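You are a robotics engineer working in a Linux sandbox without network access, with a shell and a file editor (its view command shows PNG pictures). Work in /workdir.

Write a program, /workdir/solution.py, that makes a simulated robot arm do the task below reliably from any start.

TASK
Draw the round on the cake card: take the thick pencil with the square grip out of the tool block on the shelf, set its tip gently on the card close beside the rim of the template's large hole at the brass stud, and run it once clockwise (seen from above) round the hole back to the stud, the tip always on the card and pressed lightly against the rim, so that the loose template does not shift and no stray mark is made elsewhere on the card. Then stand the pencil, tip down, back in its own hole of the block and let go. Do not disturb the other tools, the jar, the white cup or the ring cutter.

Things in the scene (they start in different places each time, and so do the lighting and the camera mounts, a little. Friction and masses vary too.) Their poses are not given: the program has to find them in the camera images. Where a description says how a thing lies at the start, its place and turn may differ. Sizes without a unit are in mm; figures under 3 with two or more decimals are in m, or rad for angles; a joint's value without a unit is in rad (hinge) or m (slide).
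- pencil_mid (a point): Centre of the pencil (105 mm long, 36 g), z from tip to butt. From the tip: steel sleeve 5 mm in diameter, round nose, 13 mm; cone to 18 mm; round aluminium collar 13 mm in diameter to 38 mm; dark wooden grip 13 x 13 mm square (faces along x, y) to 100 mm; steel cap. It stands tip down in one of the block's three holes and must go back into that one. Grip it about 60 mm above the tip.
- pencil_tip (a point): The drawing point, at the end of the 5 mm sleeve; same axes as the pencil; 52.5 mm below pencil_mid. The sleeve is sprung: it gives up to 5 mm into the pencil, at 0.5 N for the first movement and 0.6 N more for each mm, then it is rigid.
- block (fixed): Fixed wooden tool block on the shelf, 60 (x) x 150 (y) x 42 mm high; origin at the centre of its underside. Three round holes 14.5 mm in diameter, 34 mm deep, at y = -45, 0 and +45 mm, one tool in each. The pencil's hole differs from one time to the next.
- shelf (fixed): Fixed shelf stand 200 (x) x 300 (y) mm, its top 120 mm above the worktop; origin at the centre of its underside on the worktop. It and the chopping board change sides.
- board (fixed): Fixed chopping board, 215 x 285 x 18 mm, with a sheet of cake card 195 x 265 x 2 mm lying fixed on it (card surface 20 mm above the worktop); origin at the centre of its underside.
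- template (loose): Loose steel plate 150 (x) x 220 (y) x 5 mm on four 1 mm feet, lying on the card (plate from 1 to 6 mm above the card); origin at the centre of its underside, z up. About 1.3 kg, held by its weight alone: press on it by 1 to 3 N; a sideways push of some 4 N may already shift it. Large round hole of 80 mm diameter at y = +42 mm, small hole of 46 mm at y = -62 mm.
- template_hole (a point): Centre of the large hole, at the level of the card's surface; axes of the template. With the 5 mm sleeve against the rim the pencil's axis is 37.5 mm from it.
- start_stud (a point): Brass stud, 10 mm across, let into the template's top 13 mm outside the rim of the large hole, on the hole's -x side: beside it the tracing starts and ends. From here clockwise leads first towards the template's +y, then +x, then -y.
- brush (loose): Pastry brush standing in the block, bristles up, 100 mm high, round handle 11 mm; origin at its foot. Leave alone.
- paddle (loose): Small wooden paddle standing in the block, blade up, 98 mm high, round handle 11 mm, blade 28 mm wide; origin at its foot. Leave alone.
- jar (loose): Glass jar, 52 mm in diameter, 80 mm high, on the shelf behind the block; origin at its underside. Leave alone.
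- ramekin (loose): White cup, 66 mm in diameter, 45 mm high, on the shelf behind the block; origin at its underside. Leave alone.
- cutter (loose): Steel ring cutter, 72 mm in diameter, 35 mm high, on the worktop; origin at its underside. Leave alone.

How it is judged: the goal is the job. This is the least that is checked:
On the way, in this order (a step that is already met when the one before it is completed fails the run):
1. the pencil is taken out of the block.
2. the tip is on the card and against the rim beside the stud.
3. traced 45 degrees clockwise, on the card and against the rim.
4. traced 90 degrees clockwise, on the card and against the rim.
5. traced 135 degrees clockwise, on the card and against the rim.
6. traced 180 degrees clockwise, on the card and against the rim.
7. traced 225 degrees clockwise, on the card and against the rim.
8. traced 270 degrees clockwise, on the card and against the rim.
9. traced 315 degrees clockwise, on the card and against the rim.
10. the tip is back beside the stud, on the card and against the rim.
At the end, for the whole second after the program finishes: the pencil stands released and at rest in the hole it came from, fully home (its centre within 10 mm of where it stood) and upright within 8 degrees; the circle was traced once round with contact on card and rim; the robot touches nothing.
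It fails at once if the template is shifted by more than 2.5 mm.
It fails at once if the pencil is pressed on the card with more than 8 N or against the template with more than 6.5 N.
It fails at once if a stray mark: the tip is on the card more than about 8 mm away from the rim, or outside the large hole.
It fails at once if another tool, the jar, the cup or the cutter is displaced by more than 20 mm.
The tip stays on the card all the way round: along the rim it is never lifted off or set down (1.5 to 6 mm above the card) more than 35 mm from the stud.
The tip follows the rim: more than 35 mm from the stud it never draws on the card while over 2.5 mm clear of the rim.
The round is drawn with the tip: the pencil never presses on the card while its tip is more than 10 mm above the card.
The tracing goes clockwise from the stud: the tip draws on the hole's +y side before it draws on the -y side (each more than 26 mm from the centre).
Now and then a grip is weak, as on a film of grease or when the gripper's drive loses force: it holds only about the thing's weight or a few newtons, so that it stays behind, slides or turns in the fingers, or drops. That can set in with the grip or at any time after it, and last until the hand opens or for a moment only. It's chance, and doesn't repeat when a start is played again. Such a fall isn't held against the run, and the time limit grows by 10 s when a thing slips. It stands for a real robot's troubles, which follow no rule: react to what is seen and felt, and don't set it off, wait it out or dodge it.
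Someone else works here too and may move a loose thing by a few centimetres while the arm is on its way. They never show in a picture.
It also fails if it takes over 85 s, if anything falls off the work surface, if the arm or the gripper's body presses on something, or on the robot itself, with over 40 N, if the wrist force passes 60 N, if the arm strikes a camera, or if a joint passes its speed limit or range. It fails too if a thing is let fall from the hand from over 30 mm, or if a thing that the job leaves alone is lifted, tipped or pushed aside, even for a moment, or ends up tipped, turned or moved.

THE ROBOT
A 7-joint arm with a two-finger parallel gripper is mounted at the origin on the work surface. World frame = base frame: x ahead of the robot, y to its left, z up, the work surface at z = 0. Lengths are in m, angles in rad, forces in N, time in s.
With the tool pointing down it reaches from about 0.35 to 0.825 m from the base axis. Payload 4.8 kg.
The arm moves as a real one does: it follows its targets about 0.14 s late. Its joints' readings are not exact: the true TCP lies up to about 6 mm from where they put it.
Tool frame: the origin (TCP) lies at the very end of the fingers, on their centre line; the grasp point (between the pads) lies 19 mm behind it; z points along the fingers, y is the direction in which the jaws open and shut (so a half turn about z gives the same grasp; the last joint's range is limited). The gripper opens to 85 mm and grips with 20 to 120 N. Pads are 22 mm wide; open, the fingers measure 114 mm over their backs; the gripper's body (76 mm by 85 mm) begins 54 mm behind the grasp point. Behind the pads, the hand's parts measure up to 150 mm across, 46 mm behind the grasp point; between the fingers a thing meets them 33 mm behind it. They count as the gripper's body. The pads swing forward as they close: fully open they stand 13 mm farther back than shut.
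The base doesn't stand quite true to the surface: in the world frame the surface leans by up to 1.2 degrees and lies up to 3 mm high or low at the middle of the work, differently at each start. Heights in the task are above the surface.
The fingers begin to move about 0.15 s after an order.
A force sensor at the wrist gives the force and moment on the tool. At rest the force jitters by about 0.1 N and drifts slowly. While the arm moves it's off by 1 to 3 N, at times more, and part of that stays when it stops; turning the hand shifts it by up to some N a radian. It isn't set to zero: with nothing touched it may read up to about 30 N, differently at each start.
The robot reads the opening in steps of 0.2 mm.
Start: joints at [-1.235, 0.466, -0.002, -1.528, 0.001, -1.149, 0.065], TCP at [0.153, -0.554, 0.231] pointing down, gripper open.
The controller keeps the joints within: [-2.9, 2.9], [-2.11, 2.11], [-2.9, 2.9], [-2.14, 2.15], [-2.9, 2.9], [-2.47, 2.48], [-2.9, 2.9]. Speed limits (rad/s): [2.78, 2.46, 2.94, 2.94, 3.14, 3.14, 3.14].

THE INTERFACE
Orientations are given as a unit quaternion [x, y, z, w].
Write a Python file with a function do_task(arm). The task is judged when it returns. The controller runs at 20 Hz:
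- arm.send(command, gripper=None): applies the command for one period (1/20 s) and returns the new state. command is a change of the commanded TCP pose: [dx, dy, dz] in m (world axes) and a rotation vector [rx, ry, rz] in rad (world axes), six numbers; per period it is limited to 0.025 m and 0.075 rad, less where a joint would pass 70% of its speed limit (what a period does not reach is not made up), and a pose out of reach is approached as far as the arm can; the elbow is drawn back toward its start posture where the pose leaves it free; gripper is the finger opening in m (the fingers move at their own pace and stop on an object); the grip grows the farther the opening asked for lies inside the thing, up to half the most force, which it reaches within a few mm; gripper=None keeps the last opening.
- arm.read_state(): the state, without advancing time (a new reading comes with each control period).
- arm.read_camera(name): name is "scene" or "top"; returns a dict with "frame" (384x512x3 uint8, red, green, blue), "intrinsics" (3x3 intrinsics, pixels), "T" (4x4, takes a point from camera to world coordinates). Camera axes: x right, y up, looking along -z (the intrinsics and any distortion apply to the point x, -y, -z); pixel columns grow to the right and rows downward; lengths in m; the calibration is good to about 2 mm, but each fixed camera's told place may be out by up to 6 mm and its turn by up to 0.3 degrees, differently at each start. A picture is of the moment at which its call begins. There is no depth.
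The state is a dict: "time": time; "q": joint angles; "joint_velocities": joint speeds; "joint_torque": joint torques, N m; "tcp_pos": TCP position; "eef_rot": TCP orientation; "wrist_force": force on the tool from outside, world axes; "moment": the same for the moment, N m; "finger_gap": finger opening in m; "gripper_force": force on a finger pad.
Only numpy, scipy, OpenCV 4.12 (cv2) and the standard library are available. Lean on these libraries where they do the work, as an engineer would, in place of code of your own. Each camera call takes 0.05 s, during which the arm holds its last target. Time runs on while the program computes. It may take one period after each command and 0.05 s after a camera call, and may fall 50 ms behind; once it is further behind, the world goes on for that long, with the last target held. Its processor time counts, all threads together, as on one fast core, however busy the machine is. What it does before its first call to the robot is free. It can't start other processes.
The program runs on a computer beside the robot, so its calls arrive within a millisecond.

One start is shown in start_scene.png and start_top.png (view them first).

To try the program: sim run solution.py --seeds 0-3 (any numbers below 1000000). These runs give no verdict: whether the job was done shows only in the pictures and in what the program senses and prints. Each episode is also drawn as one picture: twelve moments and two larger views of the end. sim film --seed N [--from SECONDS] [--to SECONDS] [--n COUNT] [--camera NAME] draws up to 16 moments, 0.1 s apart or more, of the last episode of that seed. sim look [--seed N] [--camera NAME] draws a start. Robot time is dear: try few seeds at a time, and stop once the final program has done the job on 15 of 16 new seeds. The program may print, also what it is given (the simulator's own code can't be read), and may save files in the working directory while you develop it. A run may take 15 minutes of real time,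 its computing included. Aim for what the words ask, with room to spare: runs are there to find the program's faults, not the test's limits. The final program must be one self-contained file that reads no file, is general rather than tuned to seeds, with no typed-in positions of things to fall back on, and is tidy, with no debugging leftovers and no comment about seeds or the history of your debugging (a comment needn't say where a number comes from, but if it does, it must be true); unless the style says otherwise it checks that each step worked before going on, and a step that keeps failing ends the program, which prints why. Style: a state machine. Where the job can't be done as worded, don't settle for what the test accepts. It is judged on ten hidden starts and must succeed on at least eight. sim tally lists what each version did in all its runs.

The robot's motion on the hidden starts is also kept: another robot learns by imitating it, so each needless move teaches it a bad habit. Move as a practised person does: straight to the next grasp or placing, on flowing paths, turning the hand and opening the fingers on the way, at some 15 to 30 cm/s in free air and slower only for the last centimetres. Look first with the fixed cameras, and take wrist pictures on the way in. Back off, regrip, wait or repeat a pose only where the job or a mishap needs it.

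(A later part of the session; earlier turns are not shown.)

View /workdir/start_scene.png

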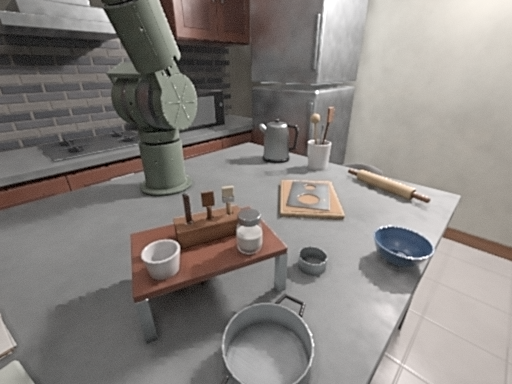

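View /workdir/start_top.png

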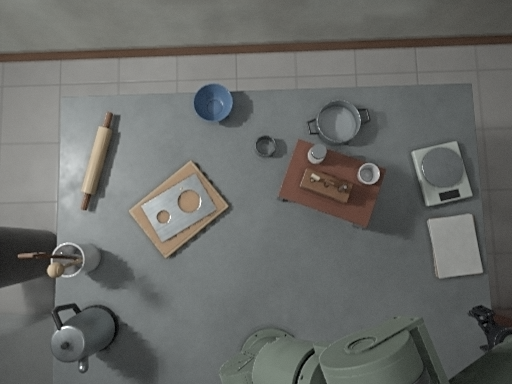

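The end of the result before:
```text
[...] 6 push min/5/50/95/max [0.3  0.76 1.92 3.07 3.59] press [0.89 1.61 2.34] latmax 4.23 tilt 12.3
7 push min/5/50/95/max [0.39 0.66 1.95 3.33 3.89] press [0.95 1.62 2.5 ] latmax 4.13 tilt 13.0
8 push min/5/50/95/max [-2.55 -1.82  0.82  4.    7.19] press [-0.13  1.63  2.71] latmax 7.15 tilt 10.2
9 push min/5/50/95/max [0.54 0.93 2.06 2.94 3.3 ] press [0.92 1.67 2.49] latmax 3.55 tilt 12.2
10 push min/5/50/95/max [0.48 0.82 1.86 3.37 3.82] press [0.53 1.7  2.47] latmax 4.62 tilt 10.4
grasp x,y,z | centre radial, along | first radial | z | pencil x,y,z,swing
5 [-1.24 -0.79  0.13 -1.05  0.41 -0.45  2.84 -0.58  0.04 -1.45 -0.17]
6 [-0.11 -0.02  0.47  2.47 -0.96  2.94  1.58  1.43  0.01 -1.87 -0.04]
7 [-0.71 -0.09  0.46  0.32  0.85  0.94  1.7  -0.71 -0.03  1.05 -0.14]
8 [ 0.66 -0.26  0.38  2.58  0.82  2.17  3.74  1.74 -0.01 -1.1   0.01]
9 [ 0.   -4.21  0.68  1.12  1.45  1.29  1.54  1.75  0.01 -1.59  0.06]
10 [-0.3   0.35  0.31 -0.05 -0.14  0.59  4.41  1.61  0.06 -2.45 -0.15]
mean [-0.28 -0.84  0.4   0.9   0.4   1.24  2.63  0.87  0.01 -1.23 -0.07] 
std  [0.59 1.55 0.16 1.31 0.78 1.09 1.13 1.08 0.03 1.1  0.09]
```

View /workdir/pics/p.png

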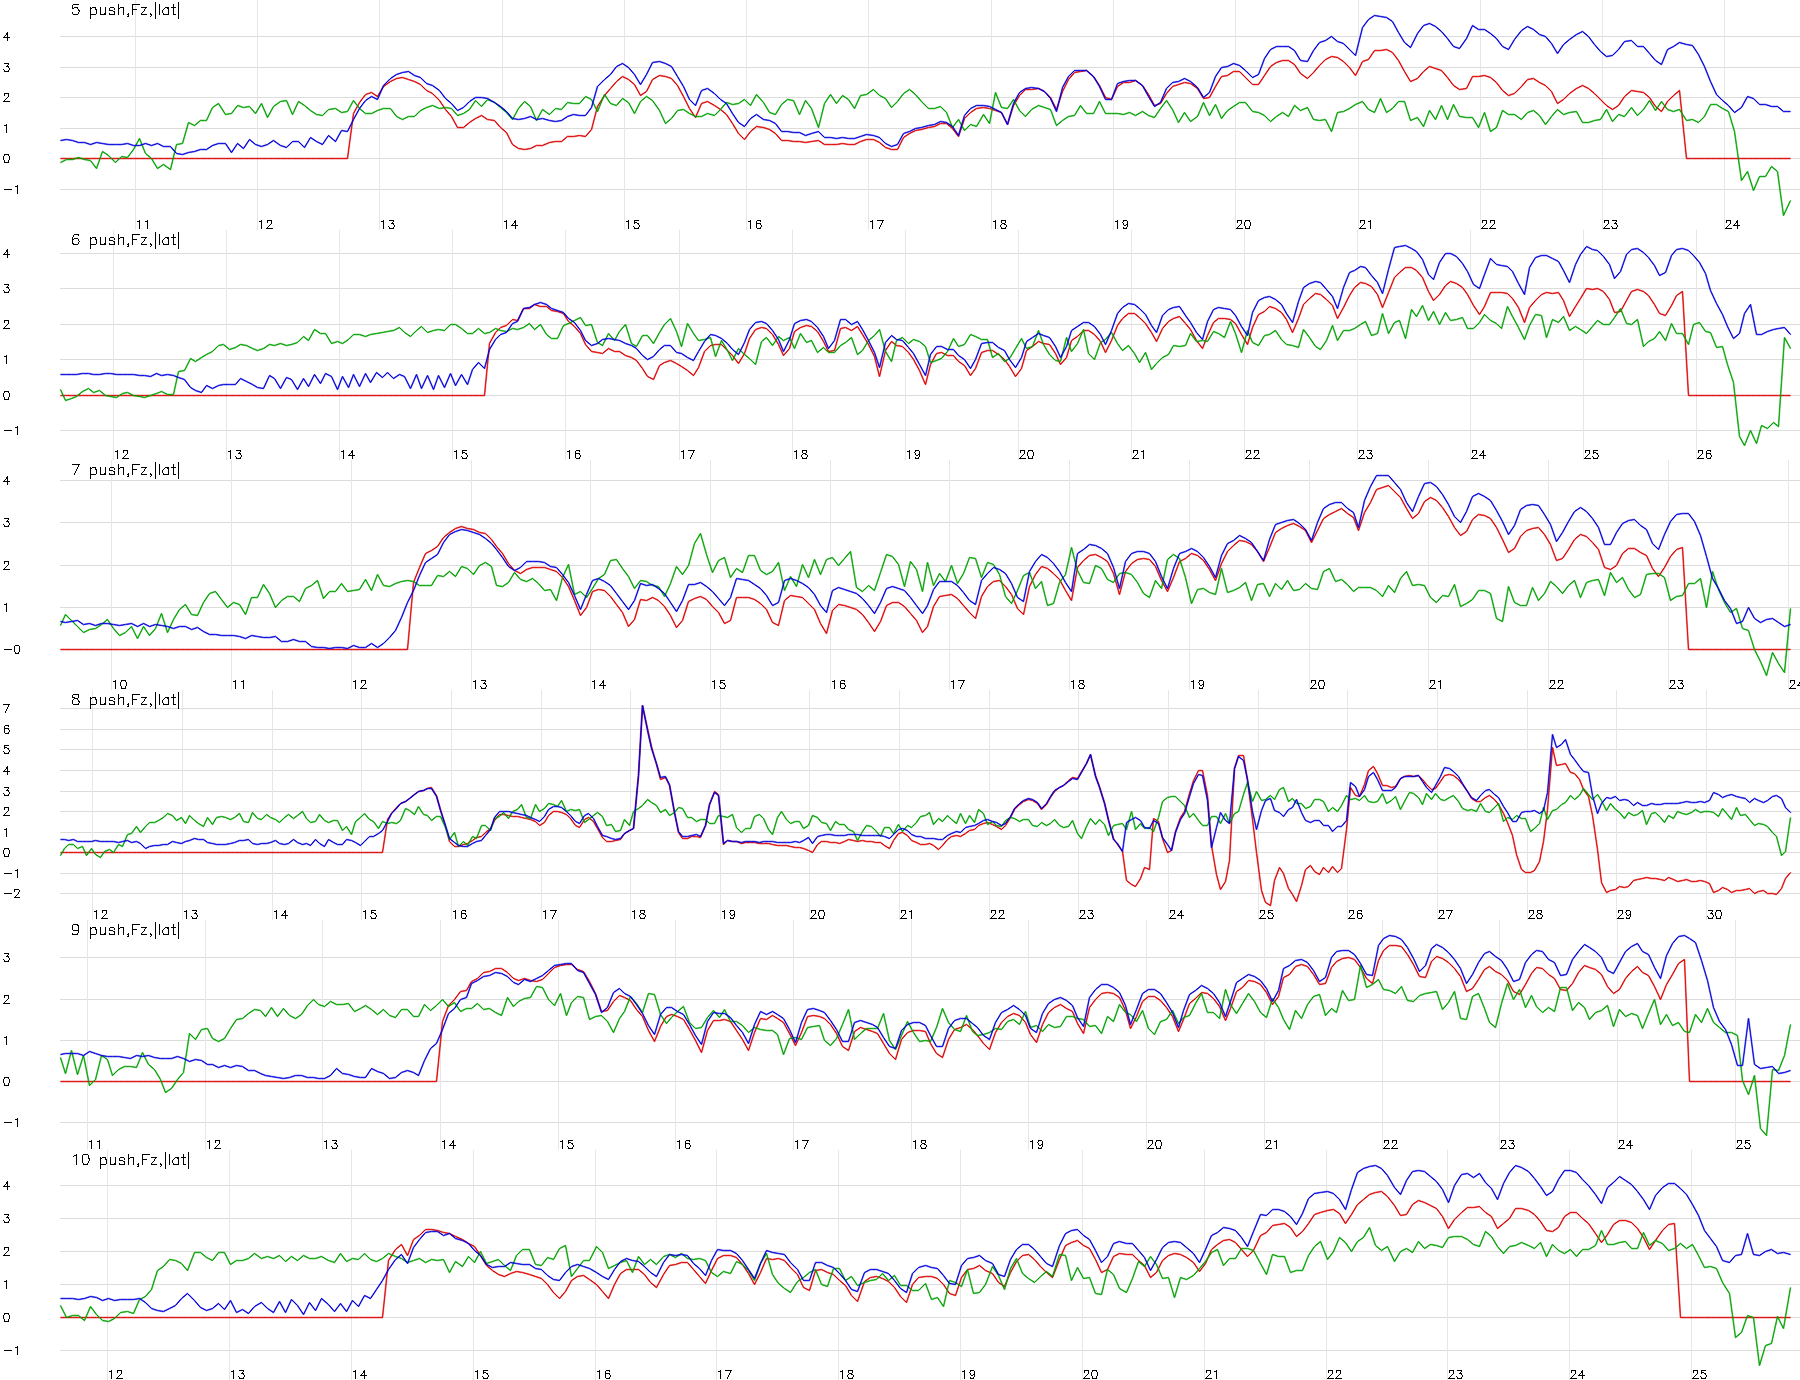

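```bash
cd /workdir; cat > show4.py <<'E'
exec(open('show.py').read().split("p=g('tcp_pos')")[0])
from scipy.spatial.transform import Rotation as Rot
R=Rot.from_quat(g('eef_rot')); q=g('q'); print(q[0],q[-1],g('tcp_pos')[0])
D=[(x,k) for x,k in L['dbg'] if 'push' in k]; td=np.array([x for x,k in D]); I=lambda key:np.stack([np.interp(t,td,c) for c in np.array([k[key] for x,k in D]).reshape(len(td),-1).T],1)
plot(t,[('push,press',np.c_[I('push'),I('press')]),('circle,lev',np.c_[I('circle'),I('lev')]),('deg',I('deg')),('rot',np.degrees((R*R[0].inv()).as_rotvec())),('qd',g('joint_velocities').clip(-.06,.06)[:,:6]),('q',q-q[0]),('gf',np.c_[g('gripper_force'),g('finger_gap')*1e3])],'pics/p.png',H=200)
E
python3 show4.py 8 11 31; sim film --seed 8 --from 12 --to 30.9 --n 8
```

View /workdir/pics/p.png

```text
[(np.float64(11.03), 'carry'), (np.float64(11.13), 'touch_down'), (np.float64(12.53), 'find_rim'), (np.float64(15.33), 'trace')]
[-0.02  0.44 -0.33 -2.12  0.09 -0.46  1.34] [-0.11  1.8  -1.88 -1.62  1.81 -2.06  2.9 ] [ 0.39 -0.19  0.1 ]
picture: /workdir/pics/part_0_8.png
```

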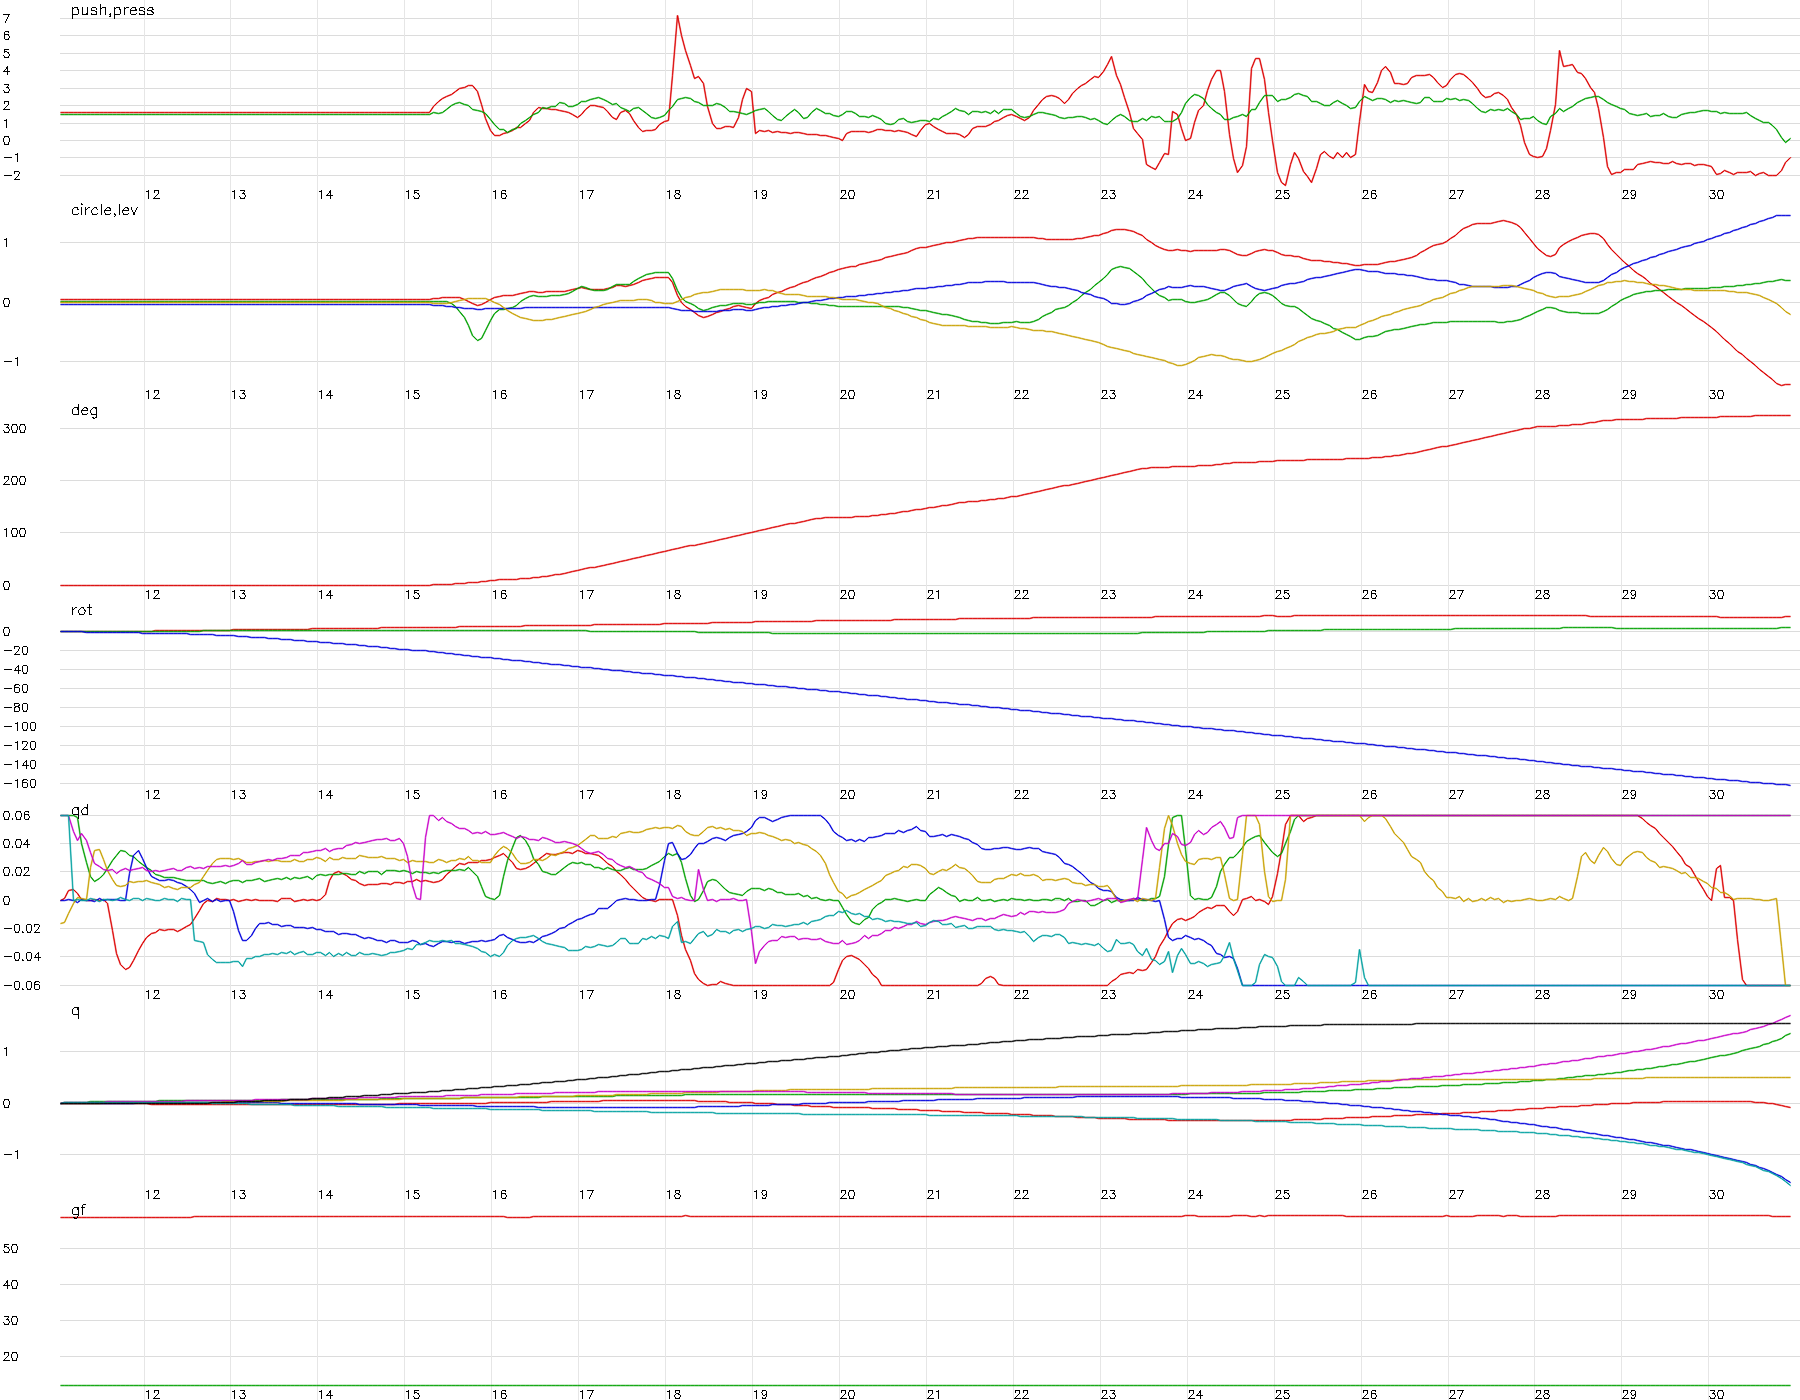

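```bash
cd /workdir; cat > qp3.py <<'E'
exec(open('qp.py').read().split("MIN=")[0])
from multiprocessing import Pool
import pickle,sys
H=lambda a:np.array([np.cos(a),np.sin(a),0])
def goto(q,p,R,T,dt=.125):
    p0,R0,_=tipJ(q); w=Rot.from_matrix(R@R0.T).as_rotvec(); n=int(T/dt)
    for i in range(1,n+1):
        x,Rx,J=tipJ(q); Jp=np.linalg.pinv(J); u=i/n; u=u*u*(3-2*u)
        q=q+Jp@np.r_[p0+(p-p0)*u-x,(Rot.from_rotvec(w*u)*Rot.from_matrix(R0@Rx.T)).as_rotvec()]+(np.eye(7)-Jp@J)@(PULL*(q0-q))*dt
    return q
def layouts(n):
    g=np.random.default_rng(0); o=[]
    for i in range(n):
        s=g.choice([-1,1]); r=g.uniform(.46,.72); th=s*g.uniform(.13,.68); yaw=g.uniform(-.7,.7)+(np.pi if g.random()<.2 else 0)
        o.append((g.uniform(.48,.7)*H(-s*g.uniform(.15,.65)),g.uniform(-.4,.3),r*H(th),yaw+np.pi))
    return o
MIN=np.array([4.5,6,4.5,6,4.5,4.5])*1e-3
def grasped(lay):
    blk,by,c,a0=lay; R=Rot.from_euler('z',by).as_matrix()@Rd
    q=goto(q0,blk+[0,0,.13],R,4.5 if blk[1]>0 else 3); return goto(q,blk+[0,0,.13],R,2),R
def roll(lay,sg,lean,wy=.3,cap=.06,free=(),qR=None):
    blk,by,c,a0=lay; q,R=qR or grasped(lay); th=np.arctan2(c[1],c[0])
    rs=np.linalg.norm(c+.0375*H(a0)); pitch=(np.clip(rs+.424*np.radians(lean[1]),.445,.65)-rs)/.424 if sg[1]>0 else (np.clip(rs+.424*np.radians(lean[1]),.58,.78)-rs)/.424
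    R=Rot.from_rotvec(Rot.from_euler('z',th).apply([np.radians(lean[0]),pitch,0])).as_matrix()@R
    q=goto(q,c+.035*H(a0)+[0,0,.034],R,4.3)
    dt=.2;a=a0;t=0;W=[np.zeros(3)];tilt=[];bad=np.zeros(6);Q=[];sp=0
    while a>a0-2*np.pi-.07:
        x,Rx,J=tipJ(q); n=np.linalg.svd(J)[2][-1]; t+=dt; tilt.append(np.degrees(np.arccos(-Rx[2,2]))); Q.append(q)
        if t<1.7: v=np.array([0,0,-.008])
        elif t<2.9: v=H(a)*.002
        else: sp=min(.024,sp+.025*dt,.007+.04*(a0-a)); v=sp*H(a-np.pi/2); a-=sp/.0375*dt
        # unknowns: turn rate (3) and one surplus per joint
        B=np.linalg.pinv(J); base=B[:,:3]@v+n*(n@(PULL*(q0-q))); w=np.array([30,30,10,30,3,30.]); w[list(free)]=1e-3
        A=np.block([[w[:,None]*sg[:,None]*B[:6,3:],-np.diag(w)],[np.diag([1,1,wy]),np.zeros((3,6))]]); b=np.r_[w*(MIN-sg*base[:6]),0,0,0]
        om=lsq_linear(A,b,([-.15,-.15,-cap]+[0]*6,[.15,.15,cap]+[np.inf]*6),method='bvls').x[:3]
        qd=base+B[:,3:]@om; q=q+qd*dt; W.append(W[-1]+om*dt); bad+=(qd[:6]*sg<.002)*dt*(t>1.5)
    W=np.degrees(Rot.from_euler('z',-th).apply(W)); Q=np.array(Q)
    return np.r_[max(tilt),W[-1],bad,Q[:,3].min(),Q[:,3].max()]
def job(a): return roll(*a)
if __name__=='__main__':
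    LS=layouts(40); side=np.array([l[2][1]>0 for l in LS])
    with Pool(4) as P:
        G=P.map(grasped,LS)
        for sg,lean in (([-1,1,1,1,1,-1],(-6,-8)),([-1,1,1,1,-1,-1],(-5,-9)),([1,-1,-1,-1,1,1],(0,9)),([-1,-1,1,-1,1,1],(-5,9)),([1,1,-1,1,-1,-1],(9,-3)),([1,-1,-1,-1,-1,1],(5,9))):
          for free in ((),(4,)):
            r=np.array(P.map(job,[(l,np.array(sg),lean,.3,.06,free,g) for l,g in zip(LS,G)]))
            print(sg,free)
            for s in(0,1):
                x=r[side==s]; print('   ','RL'[s],'tilt',np.percentile(x[:,0],[50,100]).round(),'sweep',x[:,1:4].mean(0).round(),'sd',x[:,1:4].std(0).round(),'bad s',x[:,4:10].mean(0).round(1),'q4',x[:,10].min().round(2),x[:,11].max().round(2))
E
time python3 qp3.py
```

```text
[-1, 1, 1, 1, 1, -1] ()
    R tilt [10. 17.] sweep [  8.  17. -18.] sd [1. 1. 4.] bad s [0.  0.  0.  0.  0.2 0. ] q4 -2.0 -1.05
    L tilt [10. 20.] sweep [  8.  16. -13.] sd [2. 1. 6.] bad s [0.  0.  0.  0.  0.5 0. ] q4 -2.02 -1.08
[-1, 1, 1, 1, 1, -1] (4,)
    R tilt [10. 17.] sweep [ 5. 17. -9.] sd [0. 1. 4.] bad s [0.  0.  0.  0.  5.6 0. ] q4 -2.0 -1.0
    L tilt [10. 20.] sweep [ 6. 17. -6.] sd [2. 1. 5.] bad s [0.  0.  0.  0.  4.8 0. ] q4 -2.02 -1.02
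[-1, 1, 1, 1, -1, -1] ()
    R tilt [11. 20.] sweep [ 2. 22. 21.] sd [1. 1. 5.] bad s [0.  0.  0.  0.  4.6 0. ] q4 -2.0 -0.96
    L tilt [11. 30.] sweep [ 3. 23. 25.] sd [3. 3. 5.] bad s [0.  0.  0.  0.  5.3 0. ] q4 -2.02 -0.97
[-1, 1, 1, 1, -1, -1] (4,)
    R tilt [10. 17.] sweep [ 5. 17. -7.] sd [0. 1. 4.] bad s [0.  0.  0.  0.  7.9 0. ] q4 -2.0 -1.02
    L tilt [10. 20.] sweep [ 6. 17. -5.] sd [2. 1. 5.] bad s [0.  0.  0.  0.  8.9 0. ] q4 -2.02 -1.05
[1, -1, -1, -1, 1, 1] ()
    R tilt [12. 19.] sweep [ -4. -20. -22.] sd [2. 2. 7.] bad s [0.  0.  0.  0.  2.5 0. ] q4 -2.06 -0.94
    L tilt [10. 20.] sweep [ -2. -19.  -7.] sd [1. 1. 4.] bad s [0.  0.  0.  0.  1.1 0. ] q4 -2.03 -1.01
[1, -1, -1, -1, 1, 1] (4,)
    R tilt [11. 19.] sweep [ -6. -18.  -4.] sd [2. 1. 6.] bad s [0.  0.  0.  0.  7.1 0. ] q4 -2.02 -0.94
    L tilt [10. 20.] sweep [ -3. -18.   2.] sd [1. 1. 5.] bad s [0.  0.  0.  0.  5.1 0. ] q4 -2.02 -1.01
[-1, -1, 1, -1, 1, 1] ()
    R tilt [11. 19.] sweep [ 16. -14.  24.] sd [2. 1. 8.] bad s [0. 0. 0. 0. 0. 0.] q4 -1.9 -0.93
    L tilt [14. 22.] sweep [ 22. -15.  37.] sd [4. 3. 7.] bad s [0. 0. 0. 0. 0. 0.] q4 -1.94 -1.0
[-1, -1, 1, -1, 1, 1] (4,)
    R tilt [11. 19.] sweep [ 16. -13.  29.] sd [2. 2. 6.] bad s [0.  0.  0.  0.  1.4 0. ] q4 -1.9 -0.93
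    L tilt [14. 22.] sweep [ 22. -15.  37.] sd [4. 3. 7.] bad s [0. 0. 0. 0. 0. 0.] q4 -1.94 -1.0
[1, 1, -1, 1, -1, -1] ()
    R tilt [13. 20.] sweep [-20.  13. -38.] sd [3. 2. 3.] bad s [0. 0. 0. 0. 0. 0.] q4 -1.96 -1.18
    L tilt [11. 17.] sweep [-17.  12. -26.] sd [1. 1. 5.] bad s [0. 0. 0. 0. 0. 0.] q4 -2.01 -1.15
[1, 1, -1, 1, -1, -1] (4,)
    R tilt [13. 20.] sweep [-20.  13. -38.] sd [3. 2. 3.] bad s [0. 0. 0. 0. 0. 0.] q4 -1.96 -1.18
    L tilt [11. 15.] sweep [-16.  13. -28.] sd [1. 1. 4.] bad s [0.  0.  0.  0.  1.7 0. ] q4 -2.01 -1.15
[1, -1, -1, -1, -1, 1] ()
    R tilt [10. 19.] sweep [ -9. -17.   1.] sd [2. 1. 8.] bad s [0.  0.  0.  0.  0.1 0. ] q4 -2.02 -0.94
    L tilt [10. 21.] sweep [ -8. -18.  19.] sd [1. 2. 6.] bad s [0.  0.  0.  0.  0.5 0. ] q4 -2.02 -1.01
[1, -1, -1, -1, -1, 1] (4,)
    R tilt [10. 19.] sweep [ -7. -17. -17.] sd [2. 1. 7.] bad s [0. 0. 0. 0. 8. 0.] q4 -2.01 -0.94
    L tilt [10. 21.] sweep [ -4. -17. -11.] sd [1. 1. 4.] bad s [0.  0.  0.  0.  9.7 0. ] q4 -2.02 -1.01

real	0m6.530s
user	0m21.378s
sys	0m0.125s
```

```bash
cd /workdir; cat > an5.py <<'E'
exec(open('lib.py').read())
from scipy.ndimage import gaussian_filter1d as gf
q0=np.array([-1.235, 0.466, -0.002, -1.528, 0.001, -1.149, 0.065])
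X=[];Y=[];QQ=[];Z=[]
for n in range(1,11):
    S=load(n)['steps']; g=lambda k:np.array([l[k] for l in S]); q=g('q');t=g('time');tag=g('tag'); qd=np.gradient(q,t,axis=0)
    N=np.array([np.linalg.svd(arm_jacobian(s['q'],s['tcp_pos']))[2][-1] for s in S]); N*=np.sign(N[:,2:3])
    a=(N*qd).sum(1); d=(N*ELBOW_PULL*(q0-q)).sum(1); i=np.where(tag=='touch_down')[0][0]; m=tag=='trace'
    print(n,'q',q[i],'drift meas/model at touch %.3f %.3f'%(a[i+10:i+30].mean(),d[i+8:i+28].mean()),' trace %.4f %.4f'%(a[m].mean(),d[m].mean()),'min qd',(qd[m][:,:6]*np.sign(CREEP)).min(0)*1e3)
    k=slice(0,None if n!=8 else 400)
    X.append(gf(N*(q0-q),6,axis=0)[k]); Y.append(gf(a,6)[k]); QQ.append(q[k]); Z.append(gf(N*qd,6,axis=0)[k])
X=np.vstack(X);Y=np.concatenate(Y);Q=np.vstack(QQ);Z=np.vstack(Z); LIM=np.array([2.9,2.11,2.9,2.14,2.9,2.47,2.9])
np.set_printoptions(precision=3)
print('now',np.std(Y-X@ELBOW_PULL))
w=np.linalg.lstsq(X,Y,rcond=None)[0]; print(w,np.std(Y-X@w))
for p in (2,4,8):
    A=np.c_[X,(Z*(abs(Q)/LIM)**p)[:,[3,6]]]; w=np.linalg.lstsq(A,Y,rcond=None)[0]; print(p,w,np.std(Y-A@w))
for lo in (0,1,1.5,1.9,2.2):
  for lo4,hi4 in((0,1.8),(1.8,3)):
    m=(Q[:,6]>lo)&(Q[:,6]<lo+.5)&(-Q[:,3]>lo4)&(-Q[:,3]<hi4)
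    if m.sum()>30: w=np.linalg.lstsq(np.c_[X[m]@ELBOW_PULL,Z[m][:,[3,6]]],Y[m],rcond=None)[0]; print(lo,lo4,m.sum(),w,np.std((Y-X@ELBOW_PULL)[m]).round(4))
E
python3 an5.py
```

```text
1 q [ 0.65  0.68  0.09 -1.62 -0.27 -0.76  2.73] drift meas/model at touch -0.083 -0.080  trace -0.0145 -0.0143 min qd [ 3.58  5.86  2.97  8.66  1.77 10.71]
2 q [ 0.09  0.52 -0.18 -1.97 -0.09 -0.56  1.33] drift meas/model at touch -0.023 -0.022  trace 0.0110 0.0103 min qd [4.14 5.8  4.12 5.44 2.4  8.02]
3 q [ 0.85  0.52  0.04 -1.92 -0.27 -0.62  2.83] drift meas/model at touch -0.110 -0.098  trace -0.0173 -0.0160 min qd [ 1.88  5.66 -0.07  5.41  2.59 13.84]
4 q [-0.09  0.56 -0.17 -1.89 -0.08 -0.6   1.59] drift meas/model at touch -0.013 -0.013  trace 0.0104 0.0099 min qd [4.16 5.58 4.14 7.76 2.33 7.63]
5 q [ 0.86  0.48  0.03 -1.99 -0.36 -0.62  2.75] drift meas/model at touch -0.130 -0.115  trace -0.0273 -0.0248 min qd [ 1.5   6.05 -1.27  5.03  2.99 13.12]
6 q [-0.12  0.5  -0.18 -1.97 -0.01 -0.53  1.39] drift meas/model at touch -0.014 -0.013  trace 0.0118 0.0111 min qd [4.13 5.83 4.25 7.23 1.84 7.69]
7 q [ 0.58  0.61  0.06 -1.72 -0.33 -0.75  2.54] drift meas/model at touch -0.097 -0.090  trace -0.0158 -0.0153 min qd [ 3.62  5.13  2.43  7.54  2.26 11.37]
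8 q [-0.02  0.45 -0.33 -2.12  0.1  -0.46  1.33] drift meas/model at touch 0.001 0.030  trace -0.1417 0.2902 min qd [ -118.21   -16.65 -1340.27  -164.81   -39.43     9.49]
9 q [ 0.56  0.65  0.01 -1.7  -0.3  -0.73  2.78] drift meas/model at touch -0.076 -0.072  trace -0.0070 -0.0067 min qd [3.25 5.37 3.12 8.78 1.79 5.61]
10 q [-0.07  0.63 -0.1  -1.73 -0.05 -0.64  1.44] drift meas/model at touch -0.007 -0.007  trace 0.0119 0.0118 min qd [ 3.58  5.58  3.85 11.81  1.91  5.61]
now 0.015565772996812199
[0.018 0.737 0.486 0.475 0.459 0.8   0.028] 0.012668407497868966
2 [0.018 0.777 0.515 0.479 0.415 0.882 0.027 0.021 0.224] 0.012224500826933542
4 [ 0.015  0.752  0.507  0.474  0.425  0.895  0.023 -0.003  0.344] 0.012157779712402958
8 [ 0.013  0.729  0.497  0.473  0.442  0.881  0.021 -0.077  0.485] 0.012284227421839723
0 0 211 [ 1.625 -0.064  0.072] 0.0079
1 0 1383 [0.998 0.096 0.118] 0.0051
1 1.8 468 [ 0.757 -0.256 -0.279] 0.0237
1.5 0 1489 [0.928 0.053 0.043] 0.0052
1.5 1.8 227 [ 0.455 -0.489 -0.376] 0.0449
1.9 0 1543 [0.907 0.087 0.146] 0.0075
1.9 1.8 214 [0.903 0.442 0.023] 0.0226
2.2 0 901 [0.905 0.047 0.208] 0.0094
2.2 1.8 202 [1.02  0.209 0.13 ] 0.0119
```

```bash
cd /workdir; cat > an6.py <<'E'
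exec(open('lib.py').read())
from plot import plot
ims=[]
for n in sys.argv[1].split(','):
    S=load(n)['steps']; g=lambda k:np.array([l[k] for l in S]); t=g('time');tag=g('tag'); R=Rotation.from_quat(g('eef_rot')); ax=R.apply([0,0,1]); p=g('tcp_pos')
    M=g('moment')-np.cross(ax,-UP)-g('zero')[:,3:]; acc=np.gradient(np.gradient(p,t,axis=0),t,axis=0)
    Fa=((g('wrist_force')-g('zero')[:,:3])*ax).sum(1); F=np.cross(M,ax)/.253+ax*Fa[:,None]
    m=np.where(tag=='trace')[0]; e=m[-1]
    Mc=M-.11*np.cross(ax,-acc); after=(np.cross(Mc,ax)/.253)[e+3:e+12].mean(0); print(n,'bias after lift',after[:2],'Fz',(g('wrist_force')-g('zero')[:,:3])[e+3:e+12,2].mean().round(2),end=' ')
    m=m[5:-8]
    def res(x,full=False):
        tip=p[m]+R[m].apply([x[3]*1e-3,0,.053+x[2]*1e-3]); d=tip[:,:2]-c0-x[:2]*1e-3; r=np.linalg.norm(d,axis=1); nn=d/r[:,None]; push=-(F[m,:2]*nn).sum(1)
        lean=np.maximum(-(ax[m,:2]*nn).sum(1),0)
        Ft=R[m].inv().apply(F[m]); defl=(R[m].apply(np.c_[Ft[:,0]*x[5],Ft[:,1]*x[6],0*r])[:,:2]*nn).sum(1)
        return (r-.0375)*1e3-x[4]+defl+lean*3.5
    c0=least_squares(lambda c:np.linalg.norm((p[m]+.053*ax[m])[:,:2]-c,axis=1)-.0375,(p[m]+.053*ax[m])[:,:2].mean(0)).x
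    f=least_squares(lambda x:np.r_[res(x),x[3]*.2,(x[5]-.2)*5,(x[6]-.2)*5],[0,0,0,0,0,.2,.2]); print('nib dz,dx,dR,compl',f.x[2:],'rms',res(f.x).std().round(3))
    plot(t[m],[(n,res(f.x))],'pics/p.png',H=150); ims.append(cv2.imread('pics/p.png'))
cv2.imwrite('pics/p.png',np.vstack(ims))
E
python3 an6.py 1,2,3,4,5,6,7,9,10
```

View /workdir/pics/p.png

```text
1 bias after lift [0.21 0.03] Fz -0.44 nib dz,dx,dR,compl [-1.32 -0.2   0.01  0.13  0.21] rms 0.14
2 bias after lift [-0.01 -0.49] Fz -1.0 nib dz,dx,dR,compl [-5.54  4.94  0.18  0.13  0.14] rms 0.094
3 bias after lift [ 0.23 -0.09] Fz -0.11 nib dz,dx,dR,compl [ 5.99 -2.44 -0.05  0.1   0.14] rms 0.115
4 bias after lift [ 0.39 -0.66] Fz -0.31 nib dz,dx,dR,compl [-2.92  4.45  0.08  0.1   0.2 ] rms 0.105
5 bias after lift [ 0.56 -1.76] Fz -0.8 nib dz,dx,dR,compl [ 0.6  -6.39 -0.21  0.17  0.15] rms 0.162
6 bias after lift [ 0.38 -0.98] Fz -0.75 nib dz,dx,dR,compl [-0.9   6.64  0.15  0.06  0.14] rms 0.096
7 bias after lift [-0.25 -0.26] Fz 0.01 nib dz,dx,dR,compl [ 9.38 -2.68  0.2   0.03  0.16] rms 0.135
9 bias after lift [-0.42 -0.17] Fz 0.01 nib dz,dx,dR,compl [3.84 0.06 0.11 0.05 0.19] rms 0.098
10 bias after lift [ 0.43 -1.27] Fz -0.48 nib dz,dx,dR,compl [0.29 6.47 0.18 0.06 0.13] rms 0.091
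```

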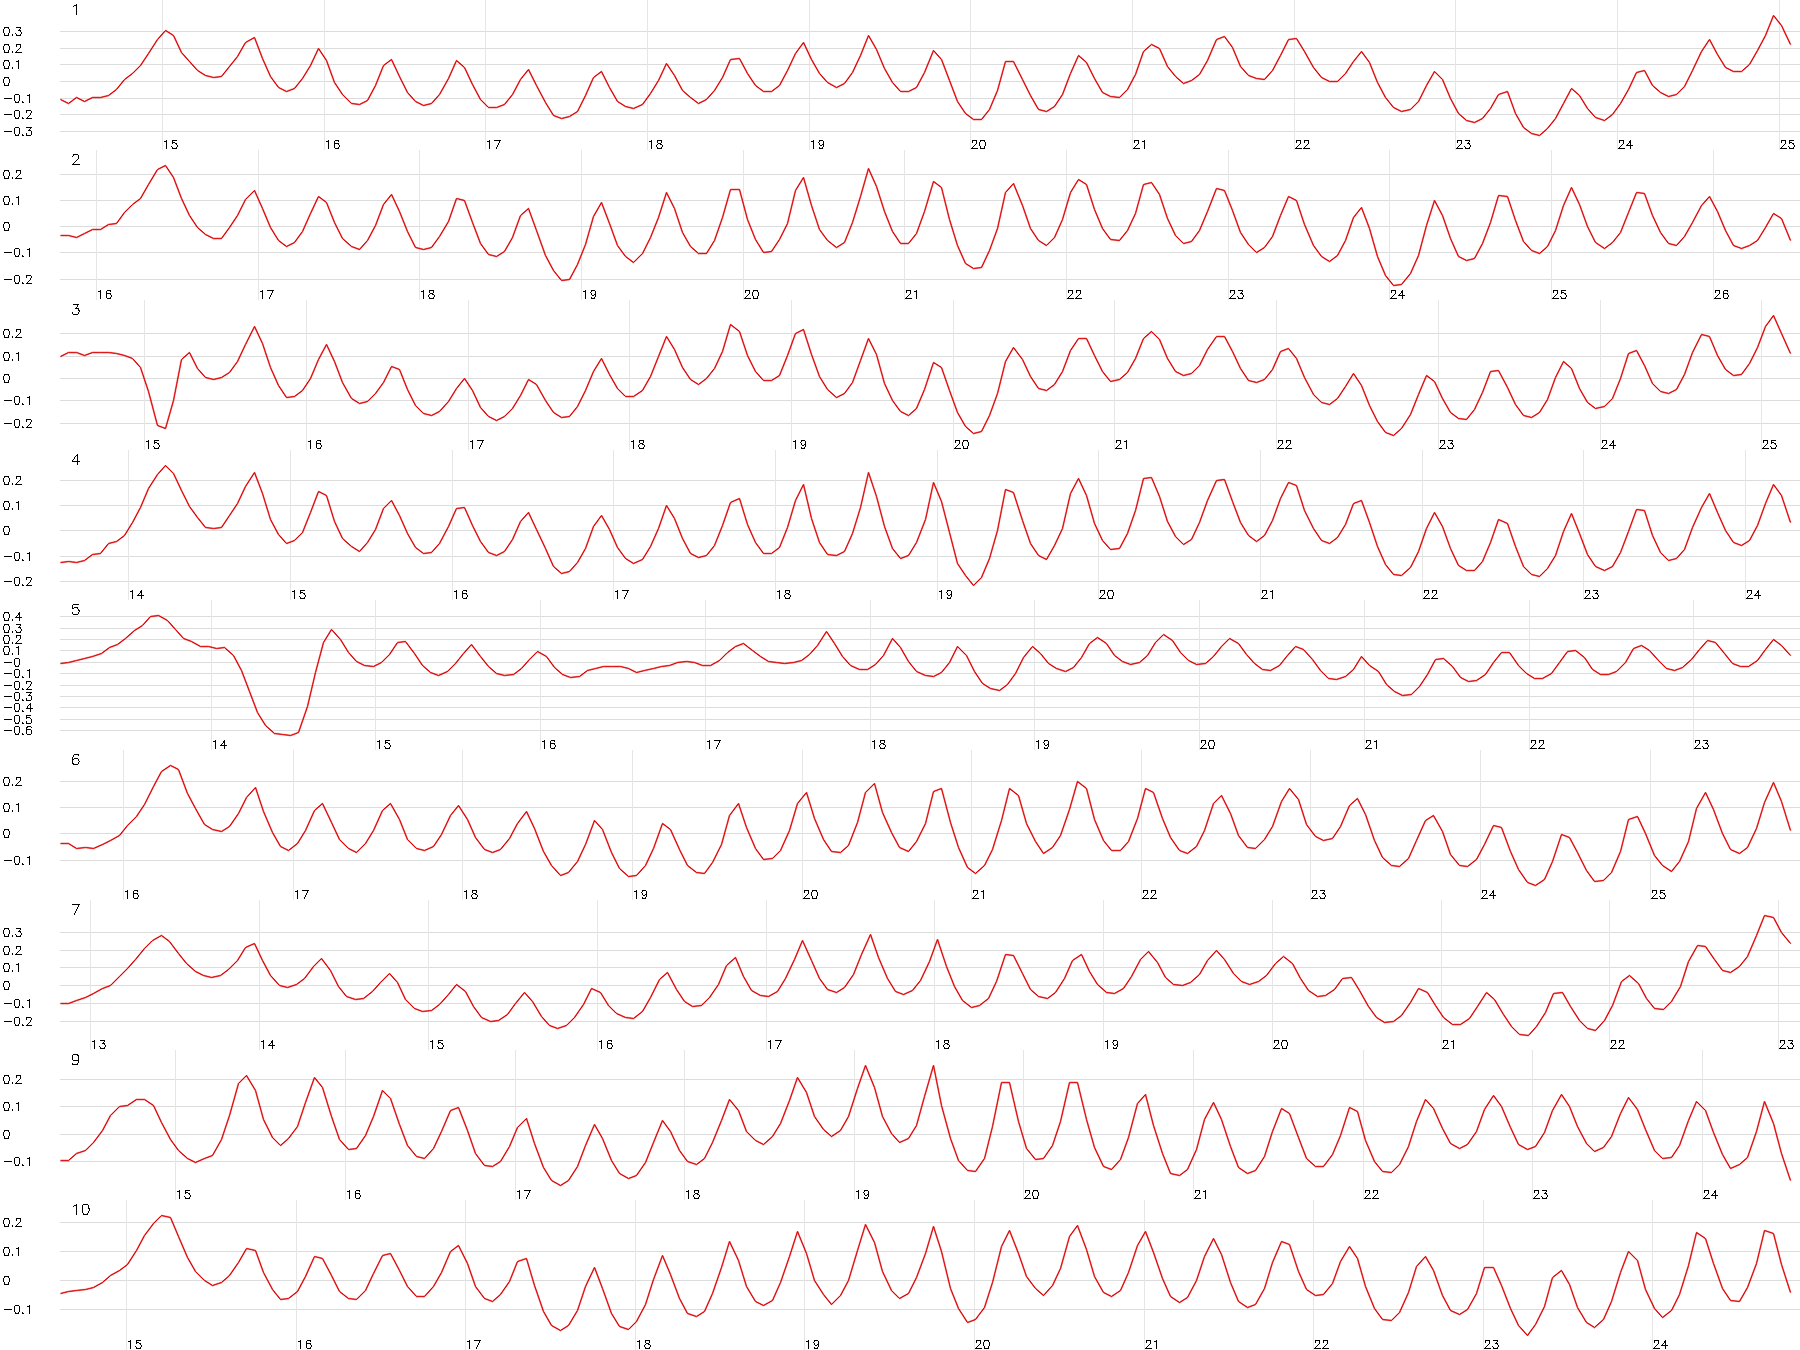

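```bash
cd /workdir; cat > an7.py <<'E'
exec(open('lib.py').read())
from plot import plot
from scipy.ndimage import gaussian_filter1d as gf
ims=[]
for n in sys.argv[1].split(','):
    S=load(n)['steps']; g=lambda k:np.array([l[k] for l in S]); t=g('time');tag=g('tag'); R=Rotation.from_quat(g('eef_rot')); ax=R.apply([0,0,1]); p=g('tcp_pos')
    com=p-.1*ax; acc=np.gradient(np.gradient(com,t,axis=0),t,axis=0)
    M=g('moment')-np.cross(ax,-UP-acc/9.81)
    i0=np.where(tag=='touch_down')[0][0]; e=np.where(tag=='trace')[0][-1]; ic=np.where(tag=='carry')[0][0]
    w=(R*R[i0].inv()).as_rotvec(); m=(tag=='reach')|((tag=='carry')&(t>t[ic]+1)); m[i0:i0+12]=True
    X=np.c_[np.ones(len(t)),w]; B=np.linalg.solve(X[m].T@X[m]/.04**2+np.diag([0,1,1,1])/.3**2,X[m].T@M[m]/.04**2)
    r=M-X@B; a=slice(e+9,e+17); z=slice(i0,i0+9); f=lambda x:np.array([-x[1],x[0]])/.253
    m2=m|((tag=='carry_back')&(t>t[e]+.5)); B2=np.linalg.lstsq(X[m2],M[m2],rcond=None)[0]
    Ff=g('wrist_force')
    print(n,'rot',np.degrees(w[e]),'raw',f(M[a].mean(0)-M[z].mean(0)),'learned',f(r[a].mean(0)-r[z].mean(0)),'B',B2[1:,:2].ravel(),'res',(M-X@B2)[m2].std(0)[:2]*100,'dF',Ff[a].mean(0)-Ff[z].mean(0))
    Mm=gf(M[:,:2]-M[z,:2].mean(0),1.5,axis=0).clip(-.3,.3); Mm[~m2]=0
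    plot(t,[(n,np.c_[Mm,w*.3])],'pics/p.png',H=170); ims.append(cv2.imread('pics/p.png'))
cv2.imwrite('pics/p.png',np.vstack(ims))
E
python3 an7.py 1,2,3,4,5,6,7,9,10
```

View /workdir/pics/p.png

```text
1 rot [ 5.78 21.75 22.75] raw [-0.42  0.09] learned [-0.07 -0.22] B [-0.78  0.2   0.32  0.16  0.    0.1 ] res [2.57 1.61] dF [ 0.79  0.02 -0.3 ]
2 rot [ 12.3   16.22 -19.31] raw [-0.37  0.1 ] learned [-0.08 -0.12] B [ 0.22 -0.    0.39  0.37  0.4  -0.03] res [1.95 1.55] dF [-0.15 -0.4  -0.4 ]
3 rot [ 2.56 23.96 25.03] raw [-0.35 -0.02] learned [-0.05 -0.16] B [-0.63  0.11  0.12  0.24 -0.04 -0.03] res [2.65 1.67] dF [0.55 0.23 0.26]
4 rot [ 13.4   13.28 -20.03] raw [0.15 0.08] learned [0.05 0.16] B [-0.11 -0.12  0.26 -0.2   0.04 -0.09] res [1.98 1.35] dF [ 0.17 -0.57 -0.45]
5 rot [ 4.31 25.62 31.55] raw [ 0.48 -0.98] learned [-0.07  0.35] B [ 0.49  0.58 -0.8  -0.31  0.02 -0.07] res [2.4 1.6] dF [ 0.49  0.38 -0.78]
6 rot [ 15.72  14.73 -17.4 ] raw [ 0.32 -0.77] learned [0.15 0.06] B [-0.28  0.24 -0.53 -0.48 -0.04  0.09] res [2.07 1.46] dF [ 0.12 -0.46  0.03]
7 rot [ 8.17 23.17 23.68] raw [-0.29 -0.22] learned [-0.16 -0.17] B [ 0.93 -0.81 -0.62  0.66  0.14 -0.17] res [2.49 1.58] dF [ 0.46 -0.23  1.02]
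9 rot [ 6.98 22.11  7.82] raw [-0.62 -0.15] learned [-0.12 -0.27] B [ 0.75 -0.12 -0.33  0.56 -0.1  -0.23] res [2.29 1.58] dF [-0.12  0.07  0.81]
10 rot [ 13.29  14.63 -19.92] raw [ 0.54 -0.94] learned [0.33 0.05] B [-0.4   1.04 -1.29 -0.77 -0.47  0.5 ] res [2.1 1.5] dF [-0.13 -0.54  0.37]
```

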